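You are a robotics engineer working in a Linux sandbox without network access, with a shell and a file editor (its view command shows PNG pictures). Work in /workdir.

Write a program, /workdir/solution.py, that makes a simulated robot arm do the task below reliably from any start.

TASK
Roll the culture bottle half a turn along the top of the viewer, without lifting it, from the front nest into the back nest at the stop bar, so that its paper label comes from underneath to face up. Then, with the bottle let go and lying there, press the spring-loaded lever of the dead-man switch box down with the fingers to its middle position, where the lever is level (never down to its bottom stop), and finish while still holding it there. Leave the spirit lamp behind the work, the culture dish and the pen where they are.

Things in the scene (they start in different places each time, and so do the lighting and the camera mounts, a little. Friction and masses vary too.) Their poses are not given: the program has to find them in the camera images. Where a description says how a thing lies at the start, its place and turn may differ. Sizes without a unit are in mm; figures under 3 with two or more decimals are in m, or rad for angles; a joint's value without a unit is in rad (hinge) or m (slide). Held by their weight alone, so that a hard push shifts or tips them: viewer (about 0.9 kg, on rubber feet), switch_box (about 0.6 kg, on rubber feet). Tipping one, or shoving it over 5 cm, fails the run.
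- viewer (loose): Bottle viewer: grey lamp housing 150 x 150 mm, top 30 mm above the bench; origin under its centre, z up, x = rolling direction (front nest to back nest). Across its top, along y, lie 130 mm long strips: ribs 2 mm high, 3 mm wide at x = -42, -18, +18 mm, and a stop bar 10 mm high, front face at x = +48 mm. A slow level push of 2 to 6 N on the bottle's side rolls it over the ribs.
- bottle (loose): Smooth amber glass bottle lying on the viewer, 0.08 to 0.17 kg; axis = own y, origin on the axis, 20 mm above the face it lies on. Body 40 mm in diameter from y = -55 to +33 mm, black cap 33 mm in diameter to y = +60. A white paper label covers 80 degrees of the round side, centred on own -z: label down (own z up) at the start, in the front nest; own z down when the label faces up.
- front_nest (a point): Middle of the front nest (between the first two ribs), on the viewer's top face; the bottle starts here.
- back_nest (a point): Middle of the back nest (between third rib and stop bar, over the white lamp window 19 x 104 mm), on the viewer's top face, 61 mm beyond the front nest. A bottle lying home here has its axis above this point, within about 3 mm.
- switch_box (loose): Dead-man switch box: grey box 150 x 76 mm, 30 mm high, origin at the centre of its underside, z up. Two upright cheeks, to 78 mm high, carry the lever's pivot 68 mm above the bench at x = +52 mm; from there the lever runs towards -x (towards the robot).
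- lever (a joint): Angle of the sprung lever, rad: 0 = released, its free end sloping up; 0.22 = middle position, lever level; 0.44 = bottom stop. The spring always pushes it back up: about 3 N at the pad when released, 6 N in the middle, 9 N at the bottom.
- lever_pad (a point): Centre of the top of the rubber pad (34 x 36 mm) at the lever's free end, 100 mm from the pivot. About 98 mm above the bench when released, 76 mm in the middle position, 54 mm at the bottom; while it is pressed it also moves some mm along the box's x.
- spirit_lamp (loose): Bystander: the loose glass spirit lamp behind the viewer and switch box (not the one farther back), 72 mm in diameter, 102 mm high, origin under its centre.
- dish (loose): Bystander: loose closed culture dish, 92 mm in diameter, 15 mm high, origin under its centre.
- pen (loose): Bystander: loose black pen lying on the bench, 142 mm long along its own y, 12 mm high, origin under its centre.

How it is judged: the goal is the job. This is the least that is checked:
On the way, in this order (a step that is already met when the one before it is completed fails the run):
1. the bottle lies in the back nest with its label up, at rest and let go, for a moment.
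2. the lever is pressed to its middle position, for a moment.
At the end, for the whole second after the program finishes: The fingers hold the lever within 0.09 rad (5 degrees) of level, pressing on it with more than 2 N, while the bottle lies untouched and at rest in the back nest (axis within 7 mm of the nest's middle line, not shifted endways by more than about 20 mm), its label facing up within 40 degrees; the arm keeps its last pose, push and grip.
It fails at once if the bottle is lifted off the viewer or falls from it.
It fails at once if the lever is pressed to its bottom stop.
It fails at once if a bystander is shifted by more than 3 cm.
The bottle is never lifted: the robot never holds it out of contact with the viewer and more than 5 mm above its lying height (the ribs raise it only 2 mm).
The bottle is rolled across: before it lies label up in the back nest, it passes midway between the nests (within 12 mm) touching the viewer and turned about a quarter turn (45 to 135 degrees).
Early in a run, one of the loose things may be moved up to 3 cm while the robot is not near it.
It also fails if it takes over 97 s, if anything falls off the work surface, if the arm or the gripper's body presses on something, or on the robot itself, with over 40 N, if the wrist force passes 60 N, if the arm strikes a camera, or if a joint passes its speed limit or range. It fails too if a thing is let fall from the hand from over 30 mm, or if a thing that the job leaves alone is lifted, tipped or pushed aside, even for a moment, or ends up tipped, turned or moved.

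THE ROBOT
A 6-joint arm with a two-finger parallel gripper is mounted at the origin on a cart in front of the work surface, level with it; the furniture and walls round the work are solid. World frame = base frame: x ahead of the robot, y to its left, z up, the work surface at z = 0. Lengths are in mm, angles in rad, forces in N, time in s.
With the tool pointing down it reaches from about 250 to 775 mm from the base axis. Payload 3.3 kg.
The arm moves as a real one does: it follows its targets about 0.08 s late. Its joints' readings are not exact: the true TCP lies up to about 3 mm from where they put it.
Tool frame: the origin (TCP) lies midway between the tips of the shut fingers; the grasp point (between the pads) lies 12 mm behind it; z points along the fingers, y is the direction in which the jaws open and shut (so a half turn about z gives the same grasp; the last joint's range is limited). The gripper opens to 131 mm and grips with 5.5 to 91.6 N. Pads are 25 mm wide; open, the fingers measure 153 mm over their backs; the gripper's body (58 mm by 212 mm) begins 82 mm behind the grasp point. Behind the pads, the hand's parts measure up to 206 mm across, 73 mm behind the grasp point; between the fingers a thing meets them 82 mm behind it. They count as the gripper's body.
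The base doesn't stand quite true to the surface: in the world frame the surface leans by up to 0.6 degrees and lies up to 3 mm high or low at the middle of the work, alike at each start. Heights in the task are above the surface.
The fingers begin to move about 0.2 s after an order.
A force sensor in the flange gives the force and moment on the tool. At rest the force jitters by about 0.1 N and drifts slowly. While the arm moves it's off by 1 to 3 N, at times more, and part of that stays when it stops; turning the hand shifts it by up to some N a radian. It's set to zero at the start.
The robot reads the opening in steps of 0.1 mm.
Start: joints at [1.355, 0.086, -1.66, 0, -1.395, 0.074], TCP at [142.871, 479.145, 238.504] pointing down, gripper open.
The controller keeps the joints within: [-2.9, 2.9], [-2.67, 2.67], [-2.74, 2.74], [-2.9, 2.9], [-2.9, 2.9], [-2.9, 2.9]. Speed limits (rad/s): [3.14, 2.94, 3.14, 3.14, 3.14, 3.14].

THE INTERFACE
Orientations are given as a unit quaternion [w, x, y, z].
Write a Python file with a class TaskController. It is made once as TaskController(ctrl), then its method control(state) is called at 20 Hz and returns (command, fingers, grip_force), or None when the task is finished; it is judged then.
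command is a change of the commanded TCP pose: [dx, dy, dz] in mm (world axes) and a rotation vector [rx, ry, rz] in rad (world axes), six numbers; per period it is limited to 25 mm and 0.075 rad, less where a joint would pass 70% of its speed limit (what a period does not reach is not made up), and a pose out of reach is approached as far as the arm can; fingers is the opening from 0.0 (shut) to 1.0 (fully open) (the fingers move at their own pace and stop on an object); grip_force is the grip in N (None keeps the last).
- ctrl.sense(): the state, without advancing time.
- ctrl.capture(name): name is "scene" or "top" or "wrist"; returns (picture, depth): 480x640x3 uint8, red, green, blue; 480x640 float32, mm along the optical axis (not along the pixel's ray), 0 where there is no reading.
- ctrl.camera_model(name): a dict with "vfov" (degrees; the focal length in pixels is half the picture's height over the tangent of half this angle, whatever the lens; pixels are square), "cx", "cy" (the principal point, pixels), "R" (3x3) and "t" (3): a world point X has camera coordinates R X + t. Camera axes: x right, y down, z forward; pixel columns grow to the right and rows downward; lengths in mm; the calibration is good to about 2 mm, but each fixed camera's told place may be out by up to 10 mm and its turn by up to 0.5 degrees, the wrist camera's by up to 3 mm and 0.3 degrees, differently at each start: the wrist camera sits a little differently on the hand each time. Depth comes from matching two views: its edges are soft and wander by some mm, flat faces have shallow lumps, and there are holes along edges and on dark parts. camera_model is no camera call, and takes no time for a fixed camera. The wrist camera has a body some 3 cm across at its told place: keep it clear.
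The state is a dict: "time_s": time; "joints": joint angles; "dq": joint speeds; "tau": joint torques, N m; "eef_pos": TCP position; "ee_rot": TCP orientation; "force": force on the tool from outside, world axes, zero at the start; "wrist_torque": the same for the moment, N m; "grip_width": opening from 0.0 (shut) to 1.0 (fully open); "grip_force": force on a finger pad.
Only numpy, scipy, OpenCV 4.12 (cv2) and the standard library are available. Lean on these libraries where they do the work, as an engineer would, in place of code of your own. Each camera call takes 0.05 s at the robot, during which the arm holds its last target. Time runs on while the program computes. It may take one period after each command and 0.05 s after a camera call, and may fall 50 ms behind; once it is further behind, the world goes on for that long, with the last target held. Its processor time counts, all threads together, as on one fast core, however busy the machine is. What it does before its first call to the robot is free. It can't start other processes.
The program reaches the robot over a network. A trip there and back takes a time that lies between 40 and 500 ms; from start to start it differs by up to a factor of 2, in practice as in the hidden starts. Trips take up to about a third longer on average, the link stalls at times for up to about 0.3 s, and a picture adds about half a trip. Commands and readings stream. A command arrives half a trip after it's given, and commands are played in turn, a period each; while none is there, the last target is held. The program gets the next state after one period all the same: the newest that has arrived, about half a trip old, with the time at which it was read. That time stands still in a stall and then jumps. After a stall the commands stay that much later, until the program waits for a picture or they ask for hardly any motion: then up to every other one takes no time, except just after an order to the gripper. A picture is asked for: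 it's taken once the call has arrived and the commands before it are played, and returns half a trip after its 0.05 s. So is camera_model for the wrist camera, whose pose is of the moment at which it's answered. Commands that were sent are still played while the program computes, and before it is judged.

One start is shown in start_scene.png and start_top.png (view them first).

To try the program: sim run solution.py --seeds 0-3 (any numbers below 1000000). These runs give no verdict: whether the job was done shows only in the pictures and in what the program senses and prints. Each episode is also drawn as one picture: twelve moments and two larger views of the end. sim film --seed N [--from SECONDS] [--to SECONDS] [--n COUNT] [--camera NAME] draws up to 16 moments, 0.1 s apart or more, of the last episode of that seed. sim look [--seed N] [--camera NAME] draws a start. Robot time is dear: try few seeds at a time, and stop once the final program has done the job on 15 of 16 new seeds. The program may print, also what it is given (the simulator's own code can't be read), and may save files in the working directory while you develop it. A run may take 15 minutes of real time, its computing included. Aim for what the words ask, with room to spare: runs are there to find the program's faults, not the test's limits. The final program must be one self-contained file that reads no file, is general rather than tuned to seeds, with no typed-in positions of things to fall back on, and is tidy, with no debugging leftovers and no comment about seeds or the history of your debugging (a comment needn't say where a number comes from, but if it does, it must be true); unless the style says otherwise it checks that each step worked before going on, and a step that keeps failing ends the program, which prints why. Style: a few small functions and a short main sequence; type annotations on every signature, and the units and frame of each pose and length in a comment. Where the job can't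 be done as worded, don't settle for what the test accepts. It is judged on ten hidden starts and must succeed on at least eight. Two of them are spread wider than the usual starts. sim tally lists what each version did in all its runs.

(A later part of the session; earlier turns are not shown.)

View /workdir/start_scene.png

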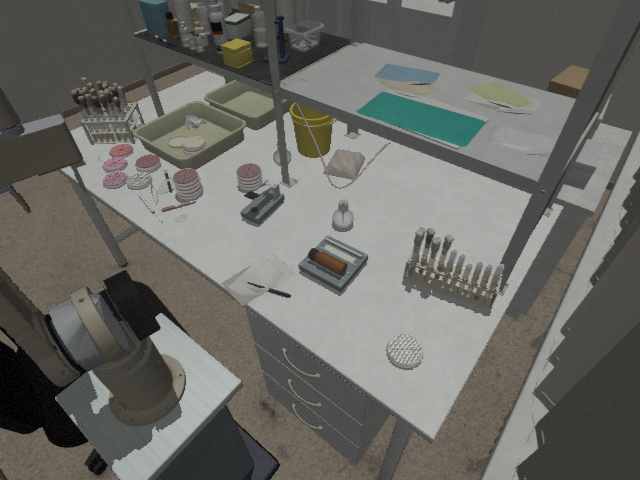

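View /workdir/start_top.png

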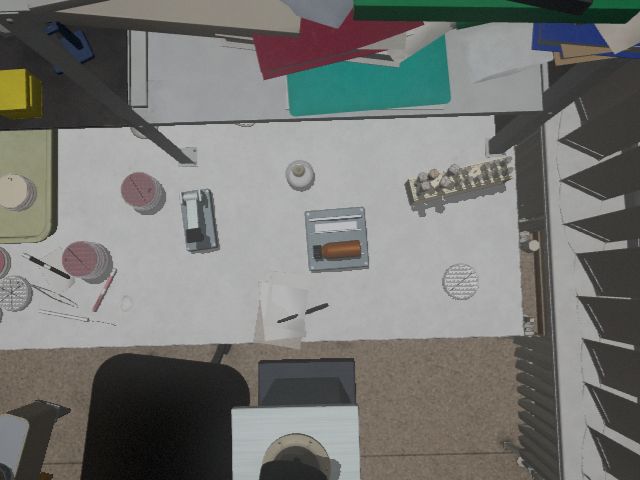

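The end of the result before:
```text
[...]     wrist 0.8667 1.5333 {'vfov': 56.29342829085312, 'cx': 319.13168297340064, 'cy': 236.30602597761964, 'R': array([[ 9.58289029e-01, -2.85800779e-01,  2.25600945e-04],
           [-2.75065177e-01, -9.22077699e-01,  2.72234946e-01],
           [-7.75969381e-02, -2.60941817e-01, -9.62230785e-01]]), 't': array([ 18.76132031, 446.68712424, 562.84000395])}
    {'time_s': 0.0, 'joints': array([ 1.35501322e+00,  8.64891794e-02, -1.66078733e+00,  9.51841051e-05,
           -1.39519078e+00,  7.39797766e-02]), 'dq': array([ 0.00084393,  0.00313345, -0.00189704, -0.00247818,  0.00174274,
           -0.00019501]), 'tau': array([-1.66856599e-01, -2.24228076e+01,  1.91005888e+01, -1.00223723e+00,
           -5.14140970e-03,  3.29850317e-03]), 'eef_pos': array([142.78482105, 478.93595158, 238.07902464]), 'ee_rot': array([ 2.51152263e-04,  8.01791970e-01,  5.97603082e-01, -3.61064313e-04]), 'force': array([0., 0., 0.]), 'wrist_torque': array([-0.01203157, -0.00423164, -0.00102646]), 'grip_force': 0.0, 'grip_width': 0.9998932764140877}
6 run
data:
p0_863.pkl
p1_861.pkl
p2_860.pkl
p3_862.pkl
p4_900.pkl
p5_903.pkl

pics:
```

```bash
cd /workdir; cat > v1.py <<'E'
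import pickle,glob,cv2,numpy as np
from scipy.spatial.transform import Rotation as Ro
fs=sorted(glob.glob('data/p*.pkl'))
ims=[];
for f in fs:
    d=pickle.load(open(f,'rb'))
    ims.append(d['top'][0][0][:,:,::-1])
cv2.imwrite('pics/tops.png',np.vstack([np.hstack(ims[i:i+2]) for i in (0,2,4)]))
for n in('scene','top','wrist'):
    m=d[n][1];print(n,-m['R'].T@m['t'])
st=d['st'];q=st['ee_rot'];R=Ro.from_quat([*q[1:],q[0]]).as_matrix()
m=d['wrist'][1];print(R, R.T@(-m['R'].T@m['t']-st['eef_pos']),R.T@m['R'].T)
def hm(n):
    (im,dp),m=d[n];f=240/np.tan(np.radians(m['vfov']/2));v,u=np.mgrid[:480,:640]
    P=(np.dstack([(u-m['cx'])/f*dp,(v-m['cy'])/f*dp,dp])-m['t'])@m['R']
    c=cv2.applyColorMap(np.clip((P[...,2]+20)*2,0,255).astype(np.uint8),cv2.COLORMAP_TURBO);c[dp==0]=0
    return np.hstack([im[:,:,::-1],c])
cv2.imwrite('pics/d.png',np.vstack([hm(n) for n in('scene','top','wrist')]))
E
python3 v1.py
```

View /workdir/pics/tops.png

View /workdir/pics/d.png

```text
scene [ -49.22939679 -551.15433133  896.65449198]
top [ 467.37023515  -84.57289274 1421.20253707]
wrist [148.56396632 564.11072894 419.97390104]
[[ 2.85740853e-01  9.58306886e-01 -2.78818201e-04]
 [ 9.58306523e-01 -2.85740987e-01 -8.34290028e-04]
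 [-8.79175667e-04 -2.88025567e-05 -9.99999613e-01]] [  83.1149651   -18.80496929 -181.96747783] [[-6.26252032e-05 -9.62469774e-01 -2.71388891e-01]
 [ 9.99999966e-01 -1.29302232e-04  2.27807000e-04]
 [-2.54348541e-04 -2.71388867e-01  9.62469749e-01]]
```

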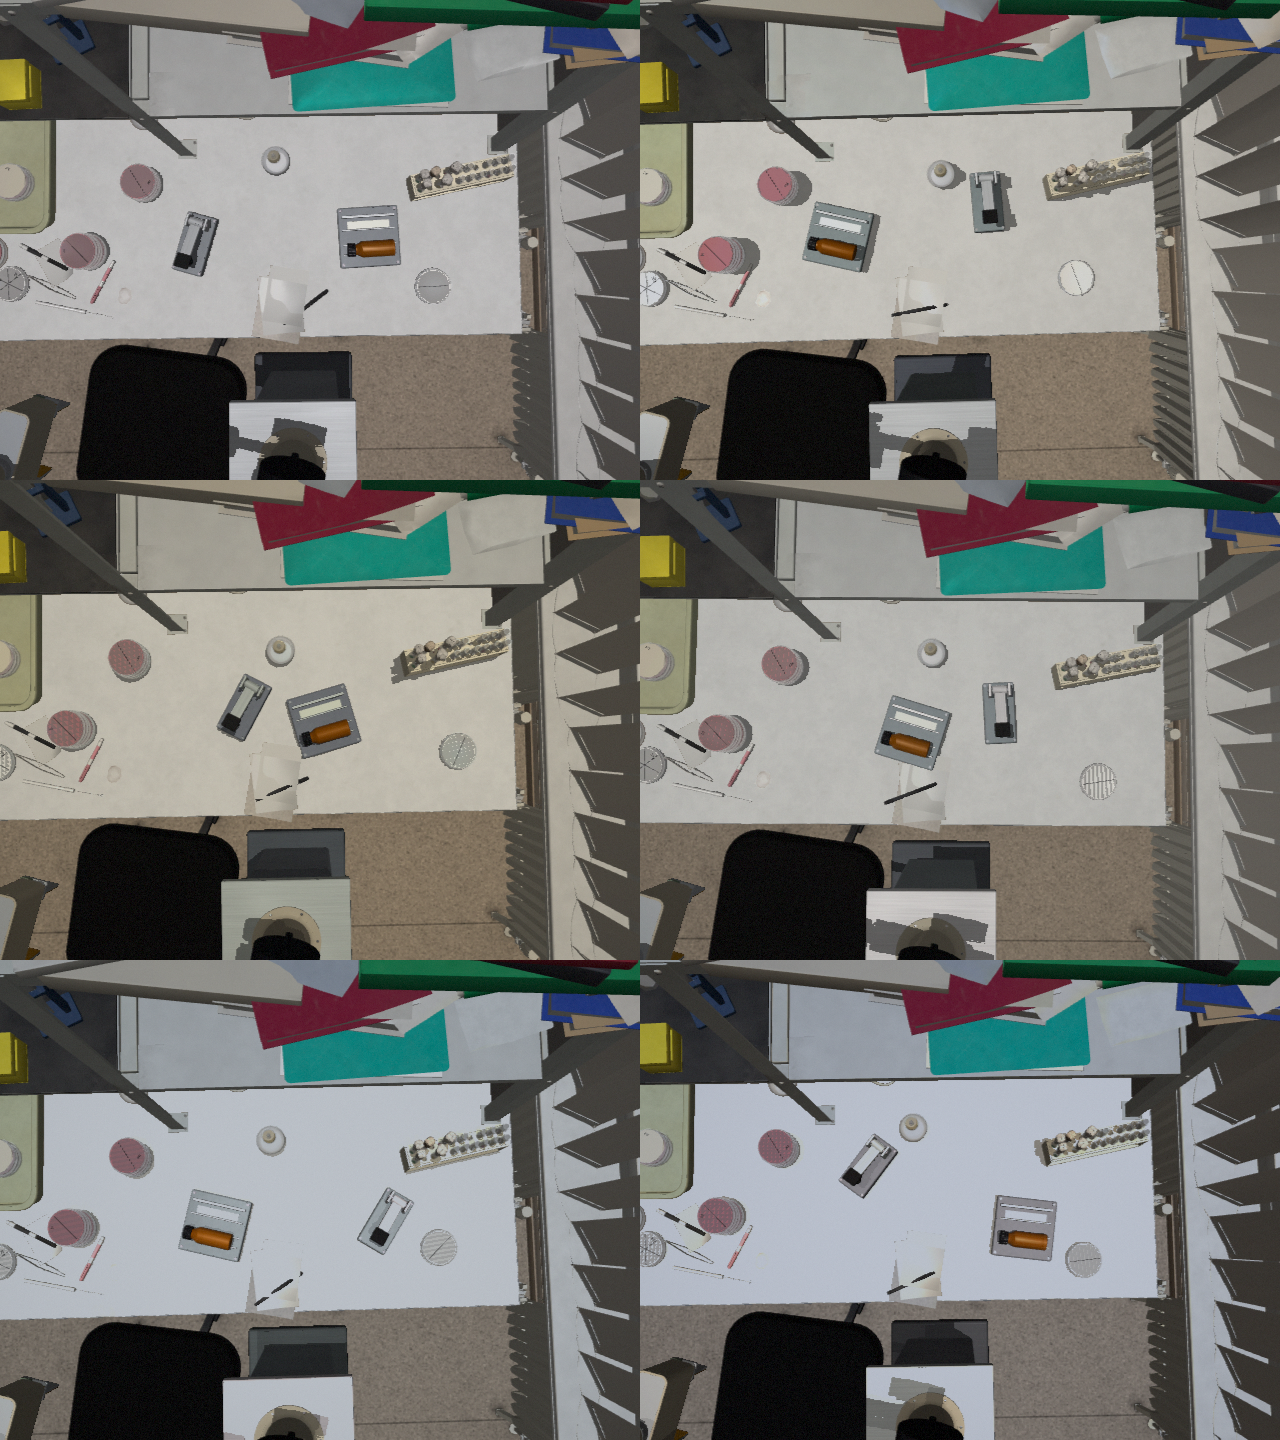

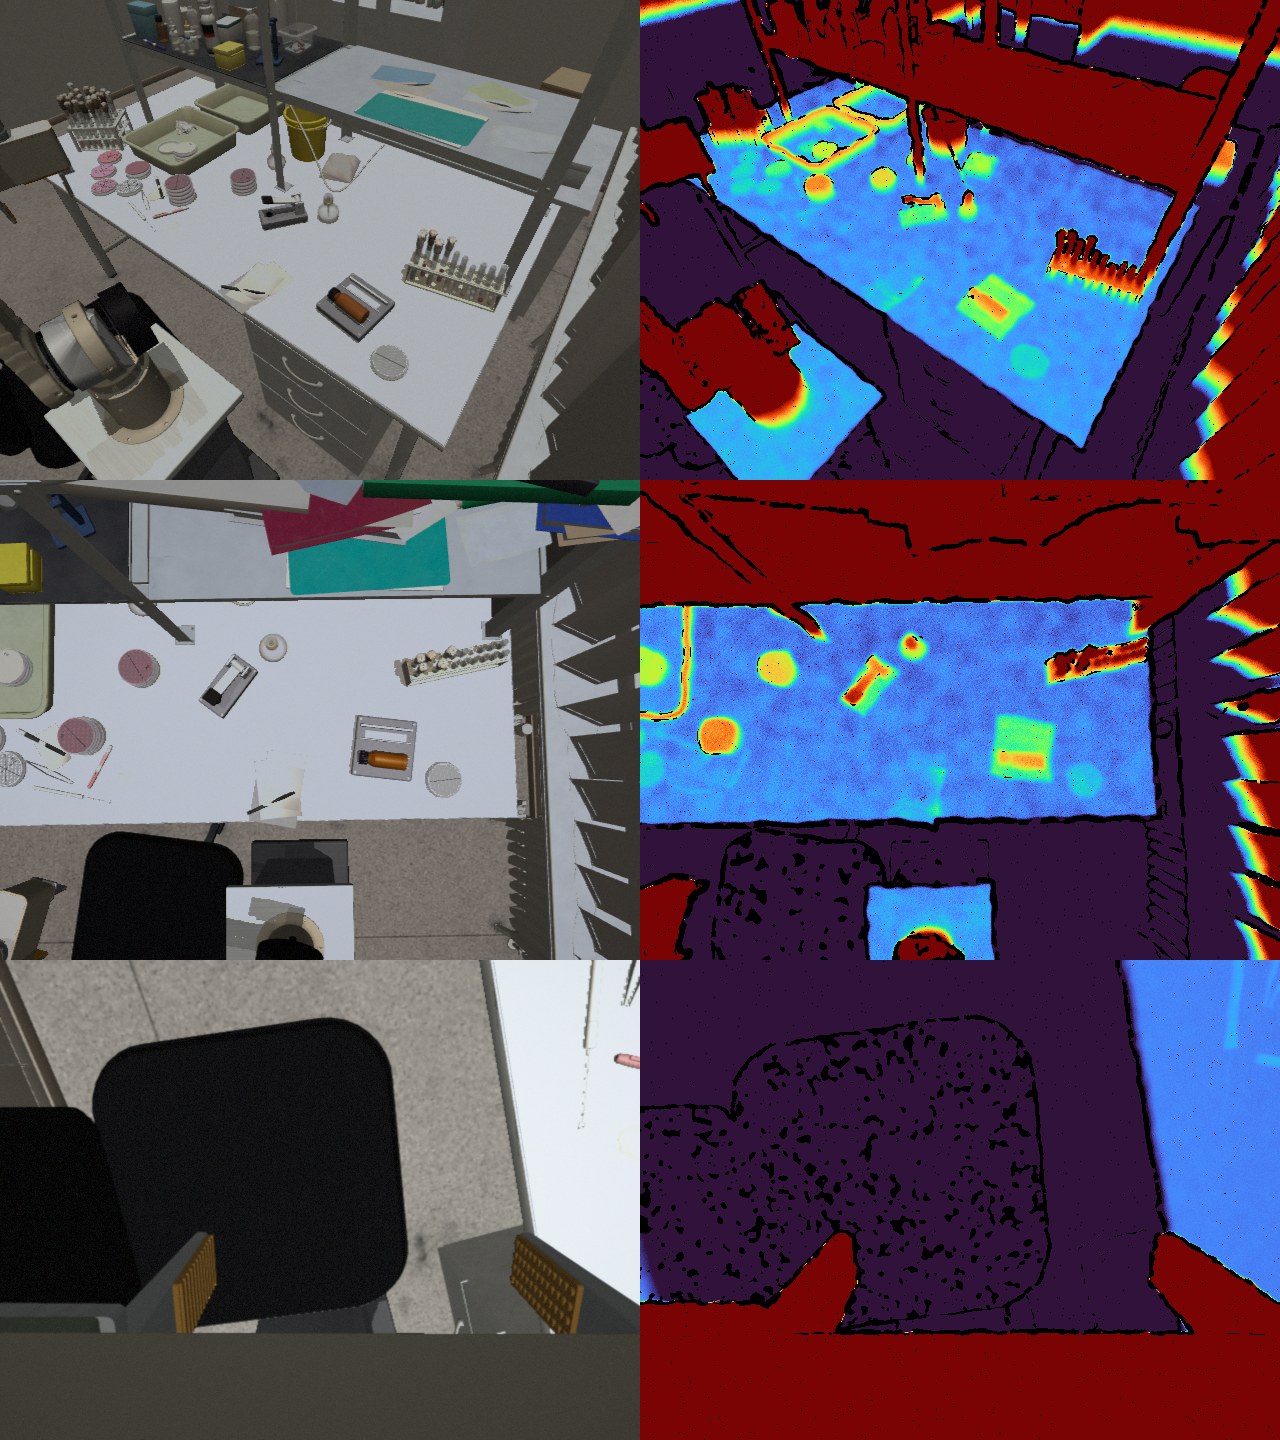

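```bash
cd /workdir; cat > v2.py <<'E'
import pickle,glob,cv2,numpy as np
fs=sorted(glob.glob('data/p*.pkl'))
def cloud(d,n):
    (im,dp),m=d[n];f=240/np.tan(np.radians(m['vfov']/2));v,u=np.mgrid[:480,:640]
    return ((np.dstack([(u-m['cx'])/f*dp,(v-m['cy'])/f*dp,dp])-m['t'])@m['R'])[dp>0]
d=pickle.load(open(fs[0],'rb'))
P=np.vstack([cloud(d,'top'),cloud(d,'scene')])
np.set_printoptions(linewidth=250)
ys=np.arange(500,-650,-50);print('   ',ys)
for x in range(900,250,-25):
    print(x,np.array([int(np.percentile(np.r_[0,P[(abs(P[:,0]-x)<12.5)&(abs(P[:,1]-y)<25)&(P[:,2]<650),2]],99)) for y in ys]))
Q=P[(abs(P[:,1])<200)&(P[:,2]>150)&(P[:,0]>500)]
for z in range(150,1100,50):
    q=Q[(Q[:,2]>z)&(Q[:,2]<z+50)]
    if len(q)>20: print(z,len(q),np.percentile(q[:,0],[1,10]))
E
python3 v2.py; sim look --seed 7 --camera scene; sim look --seed 7 --camera foo
```

```text
    [ 500  450  400  350  300  250  200  150  100   50    0  -50 -100 -150 -200 -250 -300 -350 -400 -450 -500 -550 -600]
900 [388 432 446 531 489 384 387 387 417 398 386 385 387 390 388 387 407 411 443 412 466 411 -66]
875 [431 436 485 538 407 384 388 389 388 413 423 387 387 392 391 389 431 402 409 411 483 498 -51]
850 [ 443  445  394  509  488  384  388  388  388  388  411  404  418  430  429  416  402  399  410  410  456  465 -227]
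825 [442 444 386 424 634 596 387 388 388 387 447 415 402 401 400 401 400 397 409 402 594 579 411]
800 [442 445 386 386 597 636 386 388 387 388 509 399 401 400 400 400 399 395 390 389 611 620 486]
775 [429 429 386 386 555 645 386 388 386 387 389 397 396 395 394 391 392 389 389 388 643 644  17]
750 [ 16  25  48  60  16  17  18  15  17 110 115  16  21  20  20  19  38 125 134 106 129 122  22]
725 [ 18  31  74  78  62  18  20  16  19  68  67  17  19  18  19  20 148 167 168 129 133 134   2]
700 [ 16  32  76  78  75  19  21  21  16  20  20  17  19  19  19  19 181 193 186 128 129 125  15]
675 [ 17  18  76  77  71  19  21  22  15  18  20  19  18  20  16  18 193 191 165 115  77  23   8]
650 [ 18  17  55  67  28  27  21  20  19  17  22  21  19  21  25  28 171 109  26  22  21  21  15]
625 [17 16 19 17 25 78 64 20 16 18 20 20 21 49 52 51 25 19 18 22 21 19 15]
600 [16 17 19 15 17 88 90 24 19 17 20 22 28 49 50 50 32 19 21 21 23 22 11]
575 [89 75 21 20 23 89 91 21 20 20 21 20 29 49 51 50 41 21 22 22 23 23 12]
550 [90 84 22 21 55 99 97 19 20 24 24 17 26 73 81 81 40 24 21 21 21 22 15]
525 [ 89  86  23  22  69 106  91  22  20  20  19  21  23  82  88  85  41  24  24  23  20  19  11]
500 [ 87  84  19  21  45 112  51  21  19  19  19  22  21  58  80  63  41  23  22  23  20  20   0]
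475 [54 20 19 19 30 65 51 24 18 20 21 21 23 36 43 30 25 36 34 23 21 25  4]
450 [19 21 19 20 20 21 20 24 21 23 28 41 22 19 21 21 32 39 38 24 21 24 15]
425 [25 17 20 21 22 20 22 20 22 27 30 44 24 20 23 22 32 38 37 21 22 23 12]
400 [22 20 22 18 19 25 24 22 22 23 28 35 23 22 23 23 22 37 33 23 23 24 17]
375 [24 21 23 17 21 25 22 20 21 27 31 33 21 21 23 22 21 24 25 23 25 25 18]
350 [21 21 21 18 23 23 22 21 23 31 37 43 24 23 22 22 23 25 22 23 21 27 16]
325 [19 20 20 20 25 22 18 17 23 26 31 38 21 23 18 19 18 22 18 19 21 25 12]
300 [ 1  4  1  2  1  3 -1  0  3 10 30  1  2 -1  3  3  2  0  4  4  4  1  0]
275 [ -13  -14  -33   -3    0    0    0 -117 -396 -537 -140 -153 -610 -195 -680 -723 -208 -229  -54    0    0    0    0]
150 806 [ 825.67669074 2682.59892071]
200 669 [ 944.18065069 2684.91890238]
250 159 [792.51588528 800.89899687]
300 374 [774.46548485 777.99195775]
350 20898 [774.16589092 782.05604711]
400 813 [800.96617593 823.89753194]
750 90 [707.81673348 715.38118991]
800 1727 [694.02068331 702.09279481]
850 13192 [696.74300327 709.97809403]
900 1645 [717.14629788 718.20173044]
picture: /workdir/pics/look_1.png
refused: cameras: scene, top, wrist
```

```bash
cd /workdir; cat > base.py <<'E'
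from __future__ import annotations
from dataclasses import dataclass
from typing import Any, Callable, Generator
import cv2
import numpy as np
from scipy.spatial.transform import Rotation

PERIOD = 0.05
JAW_SPAN = 131.0

@dataclass
class Frame:
    origin: np.ndarray
    yaw: float
    def to_world(self, p):
        return self.origin + Rotation.from_euler("z", self.yaw).apply(p)
    def to_local(self, p):
        return Rotation.from_euler("z", -self.yaw).apply(p - self.origin)

def viewer_height(x, y, bottle_x=-30.0):
    h = np.where((abs(x) < 75) & (abs(y) < 75), 30.0, 0.0)
    h[(abs(x - 51) < 3) & (abs(y) < 65)] = 40.0
    r = np.where((y > -55) & (y < 33), 20.0, np.where((y >= 33) & (y < 60), 16.5, 0.0))
    rise = r**2 - (x - bottle_x)**2
    return np.where(rise > 0, 50 + np.sqrt(abs(rise)), h)

def switch_height(x, y):
    h = np.where((abs(x) < 75) & (abs(y) < 38), 30.0, 0.0)
    return np.where((x > -61) & (x < 62) & (abs(y) < 17), 76 + (52 - x) * 0.22, h)

def take(ctrl, name):
    rgb, depth = ctrl.capture(name)
    m = ctrl.camera_model(name)
    f = 240 / np.tan(np.radians(m["vfov"]) / 2)
    v, u = np.nonzero(depth)
    d = depth[v, u]
    pts = (np.c_[(u - m["cx"]) / f * d, (v - m["cy"]) / f * d, d] - m["t"]) @ m["R"]
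    return pts, rgb[v, u]

def bench_plane(pts):
    p = pts[::7]
    p = p[abs(p[:, 2]) < 25]
    A = np.c_[p[:, :2], np.ones(len(p))]
    plane = np.array([0, 0, np.median(p[:, 2])])
    for band in (10, 6, 4, 3):
        near = abs(p[:, 2] - A @ plane) < band
        plane = np.linalg.lstsq(A[near], p[near, 2], rcond=None)[0]
    return plane

def locate(pts, model, low, high, cell, yaws):
    plane = bench_plane(pts)
    z = pts[:, 2] - pts[:, :2] @ plane[:2] - plane[2]
    n = int(125 / cell)
    corner = np.array(low) - n * cell
    size = ((np.array(high) - low) / cell).astype(int) + 2 * n + 1
    ij = np.rint((pts[:, :2] - corner) / cell).astype(int)
    ok = np.all((ij >= 0) & (ij < size), axis=1) & (z > -20) & (z < 130)
    H = np.full(size, -99, np.float32)
    np.maximum.at(H, tuple(ij[ok].T), z[ok].astype(np.float32))
    seen = (H > -99).astype(np.float32)
    H *= seen
    gx, gy = np.mgrid[-n:n + 1, -n:n + 1] * cell
    corr = lambda a, b: cv2.matchTemplate(a, b, cv2.TM_CCORR)
    best = (np.inf,)
    for yaw in yaws:
        c, s = np.cos(yaw), np.sin(yaw)
        T = model(c * gx + s * gy, c * gy - s * gx).astype(np.float32)
        k = 2 * int(12 / cell) + 1
        M = cv2.dilate((T > 0).astype(np.float32), cv2.getStructuringElement(cv2.MORPH_ELLIPSE, (k, k)))
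        T = cv2.GaussianBlur(T, (0, 0), 0.8)
        cnt = corr(seen, M)
        cost = (corr(H * H, M) - 2 * corr(H, T * M) + corr(seen, T * T * M)) / np.maximum(cnt, 1)
        cost[cnt < 0.5 * M.sum()] = np.inf
        i = np.unravel_index(np.argmin(cost), cost.shape)
        if cost[i] < best[0]:
            best = (cost[i], np.array(low) + np.array(i) * cell, yaw)
    e, xy, yaw = best
    return Frame(np.r_[xy, xy @ plane[:2] + plane[2]], yaw), float(np.sqrt(e))

def down(yaw):
    return Rotation.from_euler("xz", [np.pi, yaw])

class Arm:
    def __init__(s, ctrl):
        s.ctrl = ctrl; s.state = ctrl.sense()
        s.pos = np.array(s.state["eef_pos"]); s.rot = Rotation.from_quat(np.roll(s.state["ee_rot"], -1))
        s.fingers = 1.0; s.log = []
    def move(s, pos, rot=None, speed=250.0):
        rot = s.rot if rot is None else rot
        shift = pos - s.pos; turn = (rot * s.rot.inv()).as_rotvec()
        n = int(max(np.linalg.norm(shift) / speed, np.linalg.norm(turn) / 0.7, 0.3) / PERIOD) + 1
        for part in np.diff(0.5 - 0.5 * np.cos(np.linspace(0, np.pi, n + 1))):
            yield np.r_[shift, turn] * part
        s.pos, s.rot = np.array(pos), rot
    def line(s, pos, speed):
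        shift = pos - s.pos
        n = int(np.linalg.norm(shift) / speed / PERIOD) + 1
        for _ in range(n): yield np.r_[shift / n, 0, 0, 0]
        s.pos = np.array(pos)
    def wait(s, t):
        for _ in range(int(t / PERIOD)): yield np.zeros(6)
E
cat > t1.py <<'E'
from base import *
import pickle,glob,time
for f in sorted(glob.glob('data/p*.pkl')):
    d=pickle.load(open(f,'rb'))
    class C:
        def capture(s,n): return d[n][0]
        def camera_model(s,n): return d[n][1]
    t=time.process_time()
    p,c=take(C(),'top')
    for m in(viewer_height,switch_height):
        fr,e=locate(p,m,(350,-450),(750,450),4.,np.radians(np.arange(-60,61,5)))
        print(fr.origin.round(1),np.degrees(fr.yaw).round(),round(e,1),end=' | ')
    print(time.process_time()-t)
E
python3 t1.py
cat base.py > e1.py; cat >> e1.py <<'E'
import pickle
class TaskController:
    def __init__(s, ctrl):
        s.c=ctrl; s.a=Arm(ctrl); s.g=s.run(); s.d={}
    def snap(s,k,n='wrist'):
        s.d[k]=(s.c.capture(n),s.c.camera_model(n),s.c.sense())
    def run(s):
        a=s.a
        p,c=take(s.c,'top')
        V,e=locate(p,viewer_height,(350,-450),(750,450),4.,np.radians(np.arange(-60,61,5)))
        S,e=locate(p,switch_height,(350,-450),(750,450),4.,np.radians(np.arange(-60,61,5)))
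        yield from a.move(np.array([380,250,230.]),down(.5))
        yield from a.move(S.to_world([-60,0,230]),down(S.yaw)); yield from a.wait(.5)
        s.snap('sw')
        yield from a.move(V.to_world([-60,0,210]),down(V.yaw)); yield from a.wait(.5)
        s.snap('v')
        p,c=take(s.c,'wrist')
        print(V)
        V,e=locate(p,viewer_height,V.origin[:2]-20,V.origin[:2]+20,1.5,V.yaw+np.radians(np.arange(-6,6.1,.5)))
        print(V,e, a.pos-a.state['eef_pos'])
        a.fingers=40/131
        yield from a.move(V.to_world([-72,-6,100]),down(V.yaw)); yield from a.wait(1)
        s.snap('h')
        yield from a.move(V.to_world([-72,-6,39]),down(V.yaw),50); yield from a.wait(1)
        s.snap('l'); s.snap('ls','scene')
        for x in (-50,-40,-30,-20,-6):
            yield from a.line(V.to_world([x,-6,39]),12); yield from a.wait(.2)
            s.snap(f'p{x}')
        yield from a.move(V.to_world([-15,-6,39]),down(V.yaw),50)
        yield from a.move(V.to_world([-40,-6,150]),down(V.yaw),100);yield from a.wait(.5)
        s.snap('end')
        s.d['V']=(V.origin,V.yaw);s.d['S']=(S.origin,S.yaw); s.d['log']=a.log
        pickle.dump(s.d,open(f'/workdir/data/e1_{int(V.origin[1])}.pkl','wb'))
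    def control(s, st):
        s.a.state=st; s.a.log.append(st)
        c=next(s.g,None)
        return None if c is None else (c,s.a.fingers,20.)
E
sim run e1.py --seeds 0-1; ls data
```

```text
[ 558.  -206.    14.6] 5.0 5.9 | [550.  230.   13.3] -20.0 13.4 | 0.702888046
[578.  226.   12.6] -15.0 5.3 | [ 654.  -150.    10.3] 5.0 11.2 | 0.4935092219999999
[534.  -86.    1.8] 15.0 5.6 | [570. 110.   3.] -30.0 10.9 | 0.46449450000000003
[546.   54.    4.2] -15.0 6.5 | [ 594.  -166.     3.2] 5.0 9.5 | 0.46431893099999977
[ 5.22e+02  1.70e+02 -3.00e-01] -15.0 5.5 | [ 518.  -250.    -1.6] -35.0 11.7 | 0.472411669
[ 490. -238.    1.] -10.0 5.9 | [6.58e+02 1.46e+02 4.00e-01] -40.0 11.9 | 0.4642609209999997
seed 0: ran (33.51 s, 0.33 s of it while the program computed)
  peaks (forces smoothed over 0.04 s; joint_speed as a share of its limit): {'wrist_N': 7.13, 'joint_speed': 0.36}
  printed:
    Frame(origin=array([546.        ,  54.        ,   4.30432139]), yaw=np.float64(-0.2617993877991494))
    Frame(origin=array([533.5       ,  49.        ,   0.55375281]), yaw=np.float64(-0.296705972839036)) 4.8135504722595215 [-1.17803348 10.53821238 -1.56253916]
seed 1: ran (32.68 s, 0.33 s of it while the program computed)
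  peaks (forces smoothed over 0.04 s; joint_speed as a share of its limit): {'wrist_N': 4.74, 'joint_speed': 0.58}
  printed:
    Frame(origin=array([534.       , -90.       ,   1.7398384]), yaw=np.float64(0.2617993877991494))
    Frame(origin=array([536.5       , -99.5       ,   1.51386821]), yaw=np.float64(0.24434609527920612)) 4.6208295822143555 [-1.17255595 -5.42736505 -3.82026731]
seed 0 drawn, picture: /workdir/pics/film_8_0.png
seed 1 drawn, picture: /workdir/pics/film_8_1.png
2 run
e1_-99.pkl
e1_49.pkl
p0_863.pkl
p1_861.pkl
p2_860.pkl
p3_862.pkl
p4_900.pkl
p5_903.pkl
```

View /workdir/pics/film_8_0.png

```bash
cd /workdir; cat > v3.py <<'E'
import pickle,sys,cv2,numpy as np
import matplotlib
E
python3 v3.py; cat > v3.py <<'E'
import pickle,sys,cv2,numpy as np
from base import *
d=pickle.load(open(sys.argv[1],'rb'))
ks=['sw','v','h','l','p-50','p-40','p-30','p-20','p-6','end']
ims=[d[k][0][0][:,:,::-1] for k in ks]+[d['ls'][0][0][:,:,::-1]]*2
cv2.imwrite('pics/a.png',np.vstack([np.hstack(ims[i:i+3]) for i in (0,3,6,9)]))
V=Frame(*d['V'])
for s in d['log']:
    p=V.to_local(s['eef_pos'])
    if p[2]<45: print(round(s['time_s'],2),p.round(1),Rotation.from_euler('z',-V.yaw).apply(s['force']).round(2))
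E
python3 v3.py data/e1_49.pkl | awk 'NR%3==0'
```

View /workdir/pics/a.png

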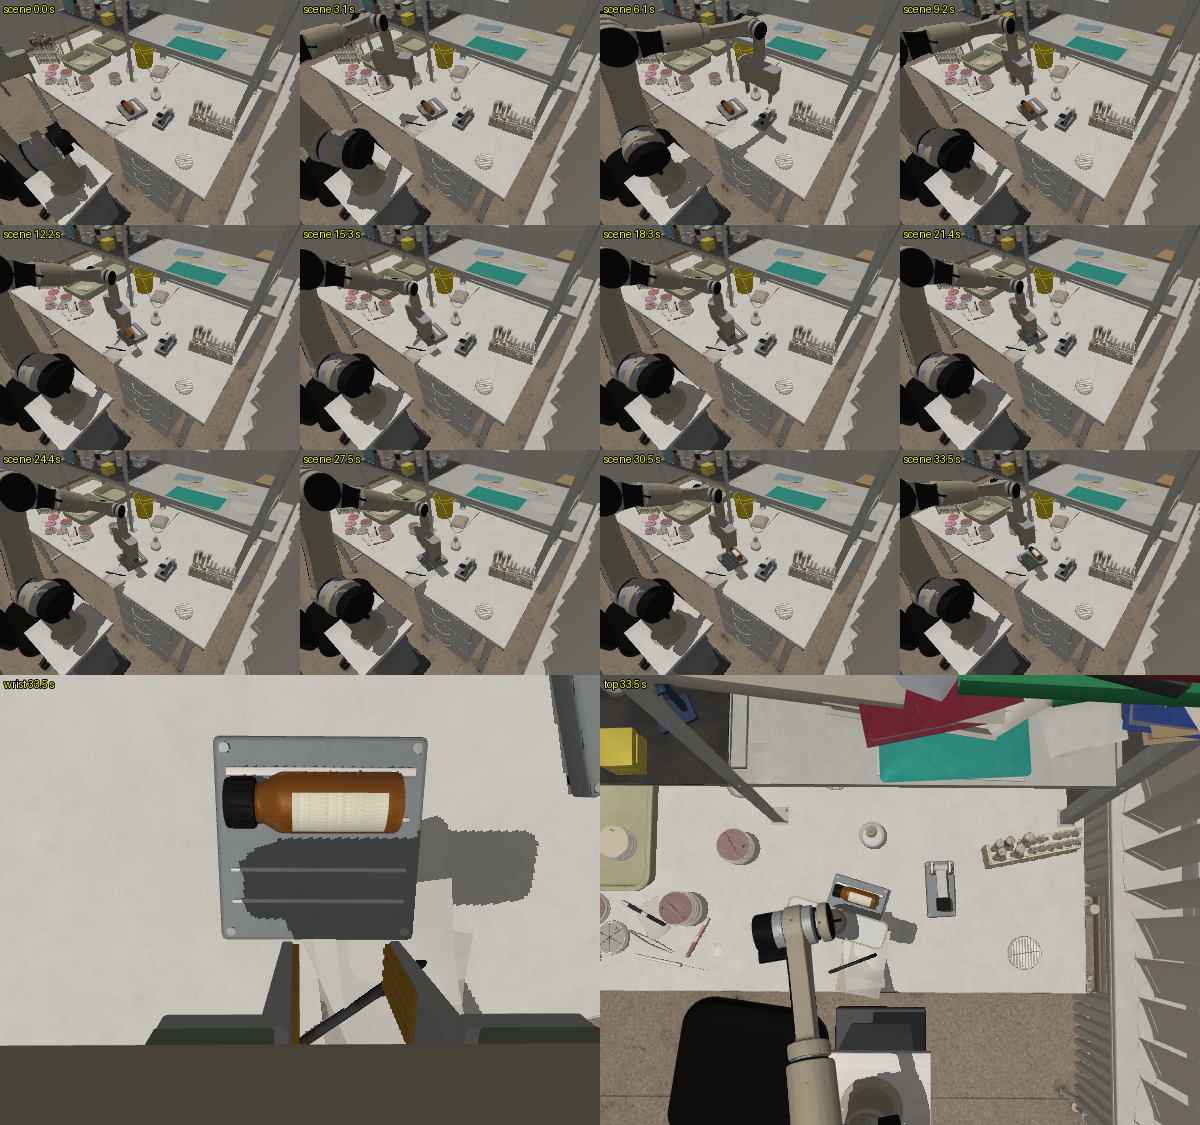

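```text
13.84 [-72.1  -5.8  39.9] [ 4.9  -4.37 -0.08]
13.98 [-72.1  -5.8  39.3] [ 4.69 -3.98  0.51]
14.12 [-72.   -5.8  39.3] [ 4.62 -3.93  0.28]
14.19 [-72.   -5.8  39.3] [ 4.76 -4.12  0.41]
16.27 [-72.   -5.9  39.3] [ 4.65 -4.01  0.47]
16.4 [-72.   -5.9  39.3] [ 4.56 -4.1   0.25]
16.62 [-72.   -5.9  39.3] [ 4.7  -4.04  0.52]
16.72 [-72.   -5.9  39.3] [ 4.58 -3.8   0.56]
16.9 [-72.   -5.9  39.2] [ 5.01 -3.79  0.5 ]
17.07 [-71.2  -5.5  38.4] [ 4.98 -4.58  0.09]
17.22 [-67.8  -4.7  39. ] [ 4.96 -4.15 -0.39]
17.32 [-65.8  -4.9  39.2] [ 4.59 -4.22 -0.44]
17.52 [-63.2  -5.5  39.3] [ 4.56 -4.19 -0.61]
17.68 [-61.5  -5.7  39.4] [ 4.32 -4.22 -0.59]
17.78 [-60.3  -5.8  39.4] [ 4.46 -4.07 -0.12]
17.97 [-58.5  -5.9  39.4] [ 2.02 -3.46  1.73]
18.11 [-57.5  -6.2  39.3] [-0.47 -3.91  3.37]
18.27 [-55.2  -6.   39.4] [ 3.13 -4.28  0.51]
19.54 [-49.7  -5.9  39.4] [ 4.92 -4.22 -0.14]
19.73 [-49.7  -5.9  39.4] [ 4.9  -4.01 -0.2 ]
19.81 [-49.7  -5.9  39.4] [ 5.18 -3.85 -0.32]
20.02 [-49.8  -5.9  39.4] [ 4.82 -3.96 -0.12]
20.15 [-48.7  -5.9  39.6] [ 4.8  -4.34  0.21]
20.31 [-46.2  -5.7  39.6] [ 4.75 -3.87 -0.28]
20.48 [-44.1  -5.8  39.4] [ 5.15 -4.14 -0.09]
21.77 [-39.8  -5.7  39.4] [ 4.8  -3.87  0.01]
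21.85 [-39.8  -5.8  39.3] [ 4.8  -4.12  0.03]
22.05 [-39.9  -5.8  39.4] [ 4.6  -4.14  0.07]
22.15 [-39.9  -5.8  39.3] [ 4.39 -4.03 -0.2 ]
22.32 [-38.5  -5.8  39.7] [ 4.88 -3.78 -0.14]
22.51 [-36.4  -5.7  39.5] [ 4.88 -3.75  0.12]
22.67 [-36.3  -5.8  39.4] [ 4.55 -4.33 -0.08]
23.97 [-29.8  -5.7  39.4] [ 4.46 -3.96 -0.09]
24.06 [-29.8  -5.7  39.4] [ 4.59 -4.13 -0.18]
24.06 [-29.8  -5.7  39.4] [ 4.59 -4.13 -0.18]
24.41 [-29.8  -5.8  39.4] [ 4.42 -3.84 -0.06]
24.56 [-29.9  -5.8  39.4] [ 4.55 -3.95 -0.03]
24.71 [-29.3  -5.9  39.6] [ 3.98 -4.31 -0.09]
24.86 [-26.8  -5.7  39.8] [ 5.12 -3.85 -0.15]
26.27 [-20.9  -6.   39.2] [-1.09 -3.97  3.76]
26.39 [-20.9  -6.   39.2] [-1.08 -3.5   3.98]
26.58 [-21.   -6.   39.2] [-1.3  -3.71  3.71]
26.73 [-20.3  -6.1  39.2] [-0.14 -4.61  3.21]
26.87 [-18.3  -5.9  39.4] [ 2.37 -4.46  0.88]
26.92 [-17.5  -5.9  39.4] [ 3.4  -4.12  0.45]
27.17 [-13.9  -5.6  39.4] [ 4.59 -4.22  0.01]
27.29 [-12.9  -5.6  39.4] [ 5.26 -3.83 -0.42]
27.44 [-13.1  -5.7  39.4] [ 4.63 -4.01 -0.19]
28.92 [-5.8 -5.8 39.4] [ 4.68 -4.35 -0.16]
29.12 [-5.8 -5.8 39.3] [ 4.81 -3.97  0.05]
29.27 [-5.8 -5.8 39.4] [ 4.79 -4.04  0.04]
29.38 [-5.8 -5.8 39.4] [ 4.91 -4.23 -0.21]
29.54 [-8.3 -6.9 38.8] [ 5.04 -3.3  -0.5 ]
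29.73 [-16.1  -7.8  39.3] [ 4.88 -3.93 -0.53]
29.86 [-15.3  -6.2  43. ] [ 5.89 -3.29 -0.83]
Traceback (most recent call last):
  File "/workdir/v3.py", line 2, in <module>
    import matplotlib
ModuleNotFoundError: No module named 'matplotlib'
```

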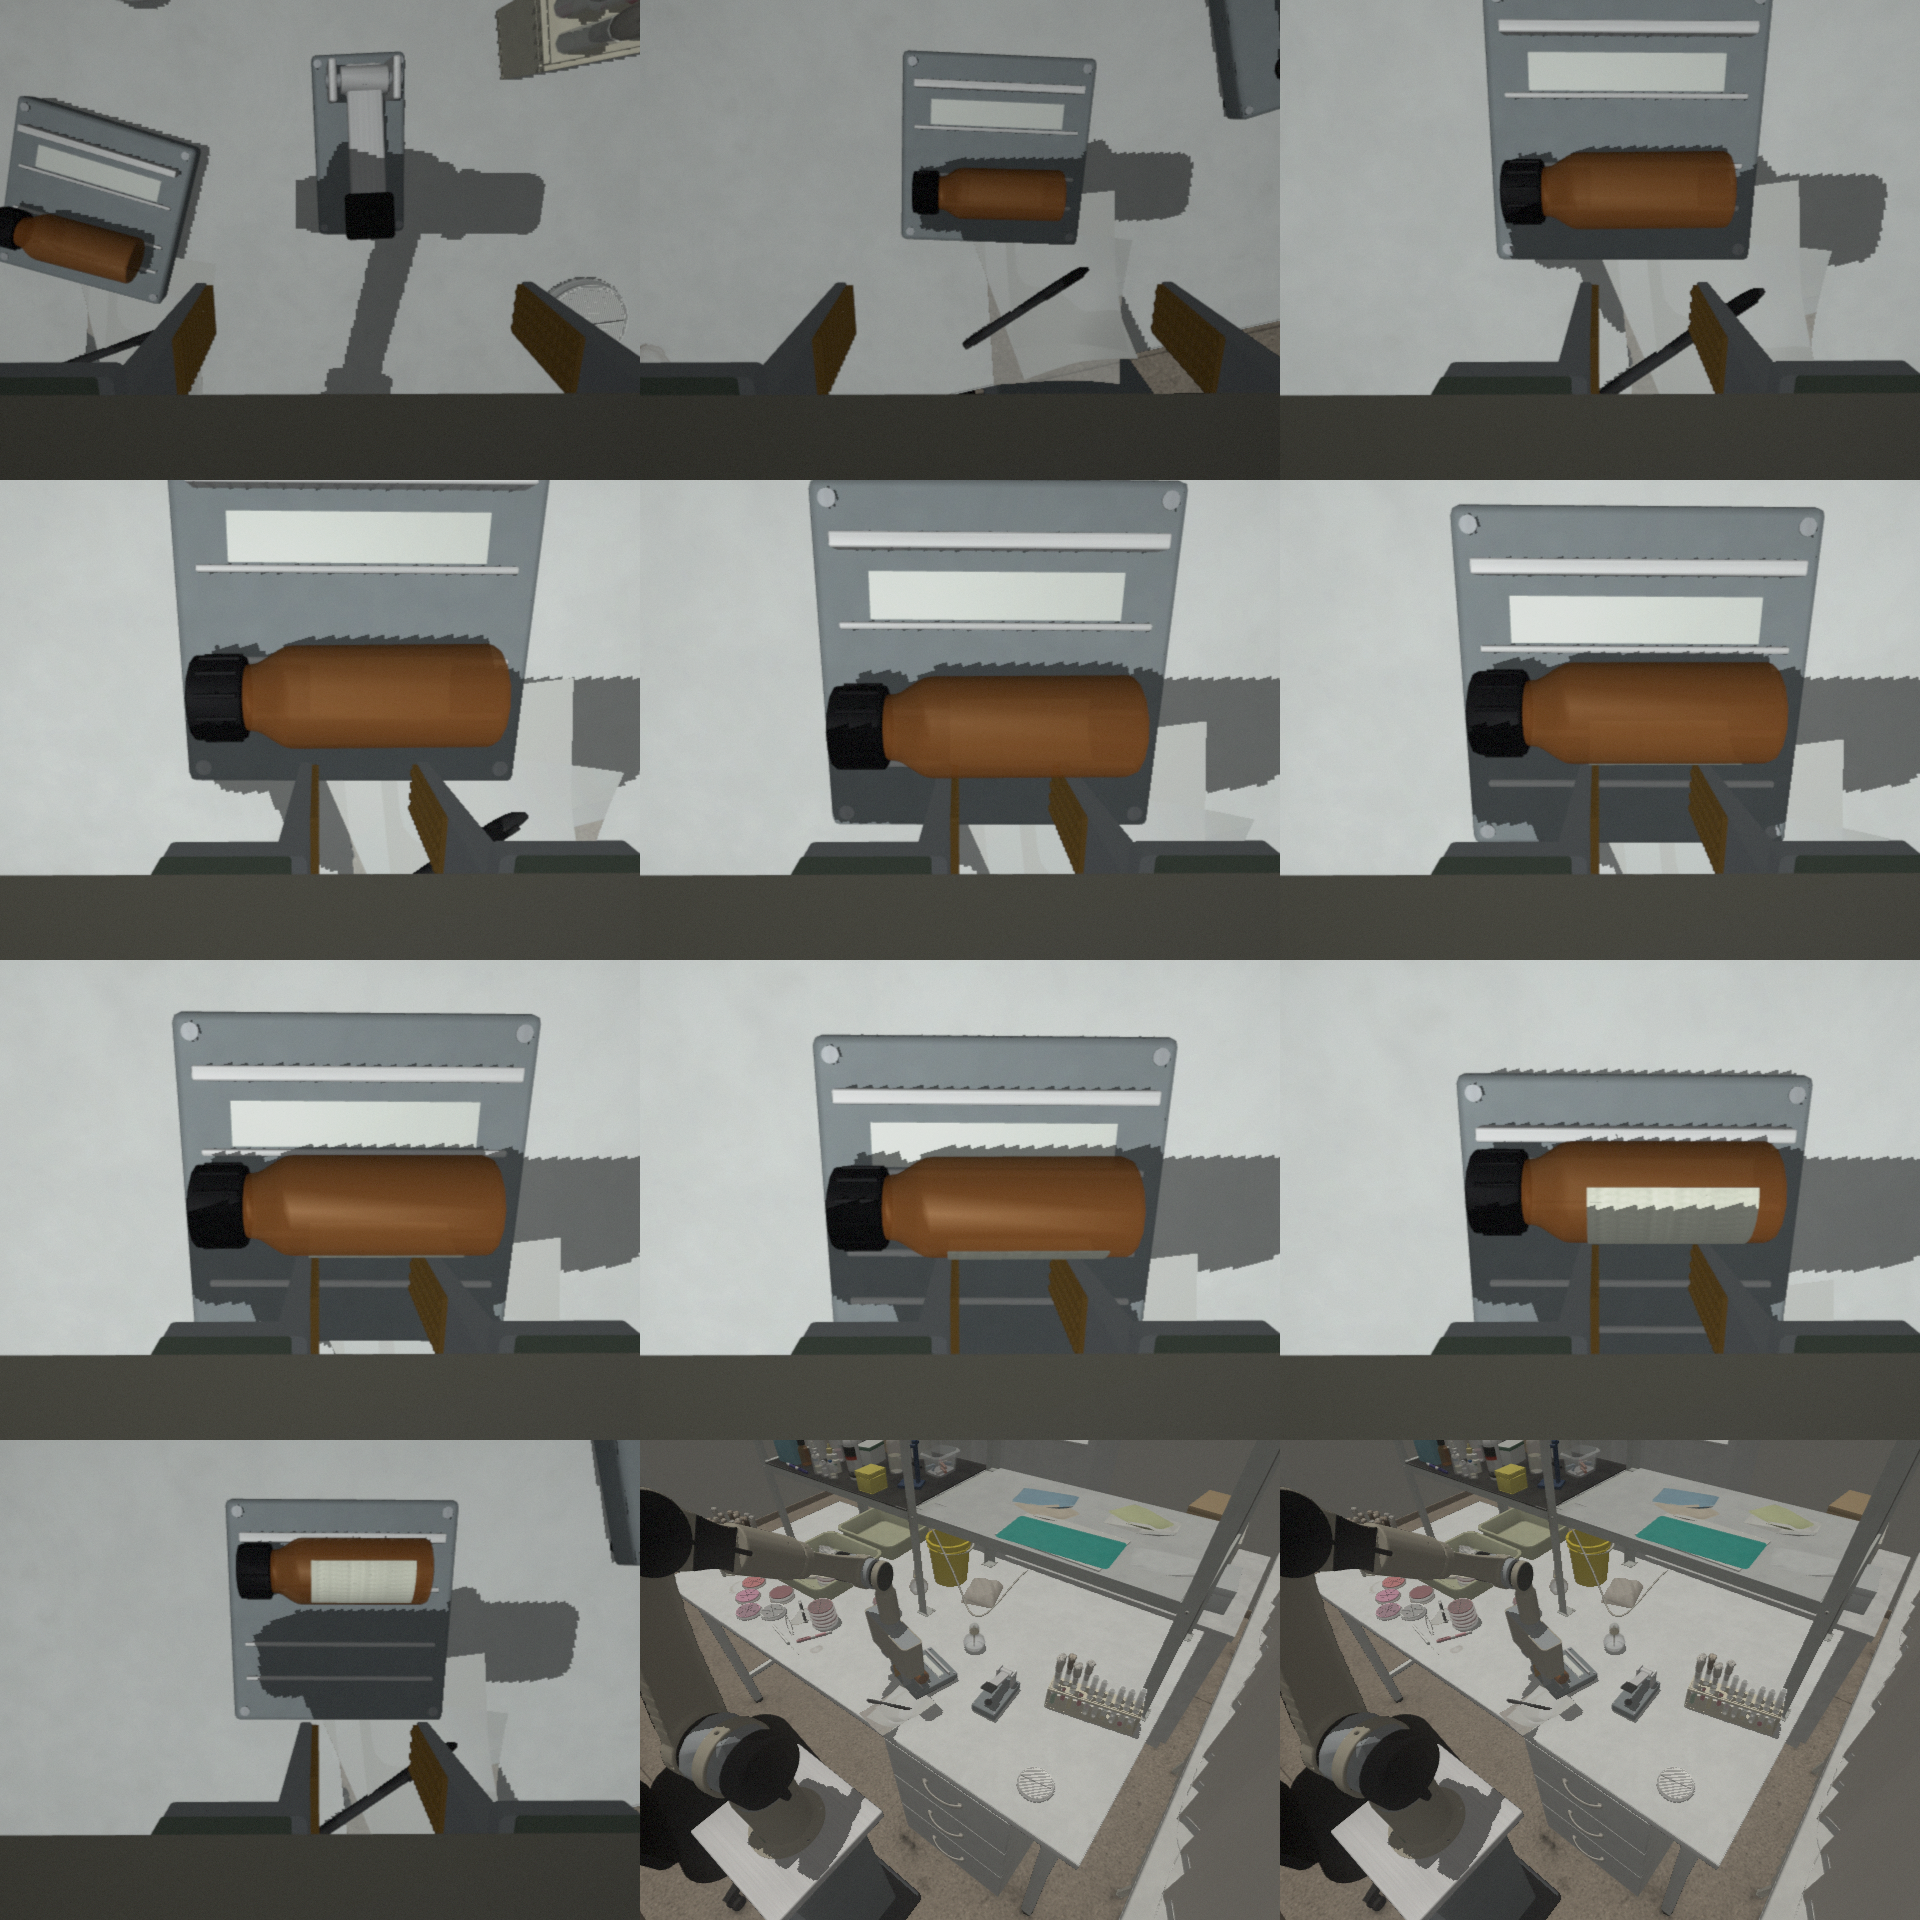

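```bash
cd /workdir; cat > v4.py <<'E'
import pickle,sys,cv2,numpy as np
from base import *
from scipy.optimize import least_squares
for f in sys.argv[1:]:
  d=pickle.load(open(f,'rb'));V=Frame(*d['V']);print(f)
  for k in ['v','h','l','p-50','p-40','p-30','p-20','p-6','end']:
    class C:
        def capture(s,n): return d[k][0]
        def camera_model(s,n): return d[k][1]
    p,c=take(C(),'wrist');p=V.to_local(p);hsv=cv2.cvtColor(c[None],cv2.COLOR_RGB2HSV)[0]
    m=(p[:,1]>-30)&(p[:,1]<5)&(abs(p[:,0])<60)&(p[:,2]>58)&(p[:,2]<78)
    if k[0]=='p' or k=='l': m&=p[:,0]>V.to_local(d[k][2]['eef_pos'])[0]+15
    q=p[m][:,[0,2]]
    r=least_squares(lambda a:np.hypot(*(q-a).T)-20,[np.median(q[:,0]),50],loss='soft_l1').x
    w=hsv[m,1]<90
    ang=np.degrees(np.arcsin(np.clip((q[w,0]-r[0])/20,-1,1)))
    top=(abs(p[:,1])<60)&(p[:,0]>60)&(p[:,0]<68)
    bar=(abs(p[:,1])<50)&(abs(p[:,0]-51)<10)&(hsv[:,2]>185)&(p[:,2]<45)&(p[:,0]>46)
    print(k,r.round(1),w.sum(),np.percentile(ang,[1,99]).round() if w.sum()>20 else '',np.median(p[top,2]).round(1),np.median(p[bar],axis=0).round(1) if bar.sum() else '')
E
python3 v4.py data/e1_*.pkl;python3 v3.py data/e1_-99.pkl | awk '{print}' | sed -n '60,260p' | awk 'NR%2==0'
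```

```text
data/e1_-99.pkl
v [-30.7  48.3] 0  28.4 
h [-30.9  50. ] 3  29.8 
l [-30.8  50.1] 1  nan [49.5 14.6 39.8]
p-50 [-17.8  52. ] 0  29.8 [51.5 -0.1 39.8]
p-40 [-3.4 49.9] 25 [-66. -60.] 29.9 [51.5  0.4 39.9]
p-30 [ 2.4 49.9] 189 [-58. -48.] 29.9 [51.5  0.1 39.8]
p-20 [11.3 50.8] 851 [-55. -31.] 29.9 [51.8 -0.3 39.9]
p-6 [29.8 50.3] 5406 [-55.  22.] 30.0 [51.7  0.1 40.1]
end [29.7 50.2] 2580 [-58.  23.] 29.9 
data/e1_49.pkl
v [-29.   50.4] 0  29.6 
h [-28.9  50.7] 0  29.9 [50.6 44.6 40.8]
l [-28.7  51. ] 5  nan [ 49.8 -26.3  40. ]
p-50 [-18.  53.] 0  30.3 [51.6  1.2 40.4]
p-40 [-3.2 50.9] 43 [-70. -55.] 30.4 [52.   1.1 40.5]
p-30 [ 1.5 50.9] 39 [-54. -50.] 30.5 [52.1  1.3 40.4]
p-20 [ 9.8 51.1] 577 [-51. -35.] 30.5 [51.9  0.2 40.5]
p-6 [30.6 51.2] 5498 [-57.  21.] 30.6 [52.4  5.  40.7]
end [30.3 50. ] 2538 [-56.  23.] 29.4 [50.1 43.7 39.6]
19.24 [-49.7  -5.9  39.4] [-3.14  0.42  0.18]
19.31 [-49.7  -5.9  39.4] [-3.09 -0.09  0.27]
19.38 [-49.7  -5.9  39.4] [-3.37 -0.    0.18]
19.45 [-49.8  -5.9  39.4] [-3.54 -0.23  0.2 ]
19.59 [-48.3  -5.9  39.6] [-3.57  0.03  0.01]
19.65 [-47.2  -6.   39.7] [-3.48  0.47  0.18]
19.75 [-45.9  -6.   39.5] [-3.61  0.07 -0.06]
19.93 [-43.7  -5.9  39.4] [-3.43  0.19 -0.05]
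21.14 [-39.7  -5.8  39.4] [-3.31  0.29 -0.22]
21.2 [-39.7  -5.8  39.4] [-3.16  0.53 -0.17]
21.35 [-39.7  -5.8  39.4] [-3.31  0.54 -0.31]
21.46 [-39.7  -5.8  39.4] [-3.39  0.59 -0.17]
21.55 [-39.7  -5.8  39.4] [-3.23  0.66 -0.13]
21.65 [-39.5  -5.7  39.5] [-3.52  0.69 -0.19]
21.73 [-38.6  -5.7  39.7] [-3.42  0.05  0.46]
21.87 [-37.4  -5.8  39.6] [-3.54  0.25  0.36]
21.96 [-36.2  -5.8  39.6] [-3.47  0.51 -0.24]
22.03 [-35.2  -5.8  39.5] [-3.19  0.64 -0.52]
23.29 [-29.7  -5.8  39.4] [-3.11  0.51  0.25]
23.47 [-29.7  -5.8  39.4] [-3.3   0.63  0.46]
23.59 [-29.7  -5.8  39.4] [-3.27  0.68  0.31]
23.68 [-29.7  -5.8  39.4] [-3.33  0.8   0.14]
23.74 [-29.7  -5.8  39.4] [-3.16  0.42  0.21]
23.88 [-29.9  -5.7  39.4] [-3.    0.68  0.37]
23.97 [-29.7  -5.6  39.5] [-2.92  1.07  0.31]
24.07 [-28.1  -5.7  39.8] [-3.34  0.58 -0.24]
24.14 [-26.9  -5.8  39.8] [-3.42  0.94  0.05]
24.27 [-25.3  -5.8  39.5] [-3.09  0.43  0.69]
24.39 [-24.2  -5.7  39.4] [-3.71  0.57 -0.07]
25.62 [-20.2  -5.7  39.3] [-5.66  0.5   1.42]
25.71 [-20.2  -5.7  39.3] [-5.48  0.42  1.53]
25.81 [-20.2  -5.7  39.3] [-5.81  0.47  1.63]
25.91 [-20.2  -5.7  39.3] [-5.69  0.29  1.43]
25.97 [-20.2  -5.7  39.3] [-5.66  0.49  1.62]
26.07 [-20.2  -5.6  39.3] [-6.   -0.03  1.53]
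26.21 [-18.1  -5.7  40. ] [-3.53  0.81  0.42]
26.32 [-16.2  -5.9  40. ] [-3.04  0.41  0.26]
26.37 [-15.5  -5.9  39.8] [-3.51  0.67  0.01]
26.47 [-14.2  -6.   39.6] [-3.41  0.77 -0.38]
26.61 [-12.2  -6.2  39.5] [-3.3   0.61 -0.42]
26.71 [-10.8  -6.3  39.5] [-3.42  0.38  0.31]
26.8 [-10.2  -6.1  39.5] [-3.67  0.17  0.34]
26.8 [-10.2  -6.1  39.5] [-3.67  0.17  0.34]
28.22 [-5.7 -5.8 39.4] [-3.22  0.75 -0.22]
28.31 [-5.7 -5.8 39.4] [-3.32  0.65 -0.1 ]
28.39 [-5.7 -5.8 39.4] [-3.16  0.34 -0.08]
28.49 [-5.7 -5.8 39.4] [-3.33  0.34 -0.14]
28.57 [-5.7 -5.8 39.4] [-3.08  0.37 -0.17]
28.69 [-5.9 -5.8 39.3] [-2.47  0.08  0.16]
28.81 [-10.9  -3.9  38.4] [-2.12  0.66  0.  ]
28.91 [-15.1  -3.4  38.5] [-3.21  0.48 -0.18]
29.0 [-15.4  -4.2  39.8] [-2.06  0.78  0.23]
29.1 [-14.8  -5.4  43.5] [-1.89  0.39 -1.55]
numpy/_core/fromnumeric.py:3860: RuntimeWarning: Mean of empty slice.
  return _methods._mean(a, axis=axis, dtype=dtype,
numpy/_core/_methods.py:144: RuntimeWarning: invalid value encountered in scalar divide
  ret = ret.dtype.type(ret / rcount)
```

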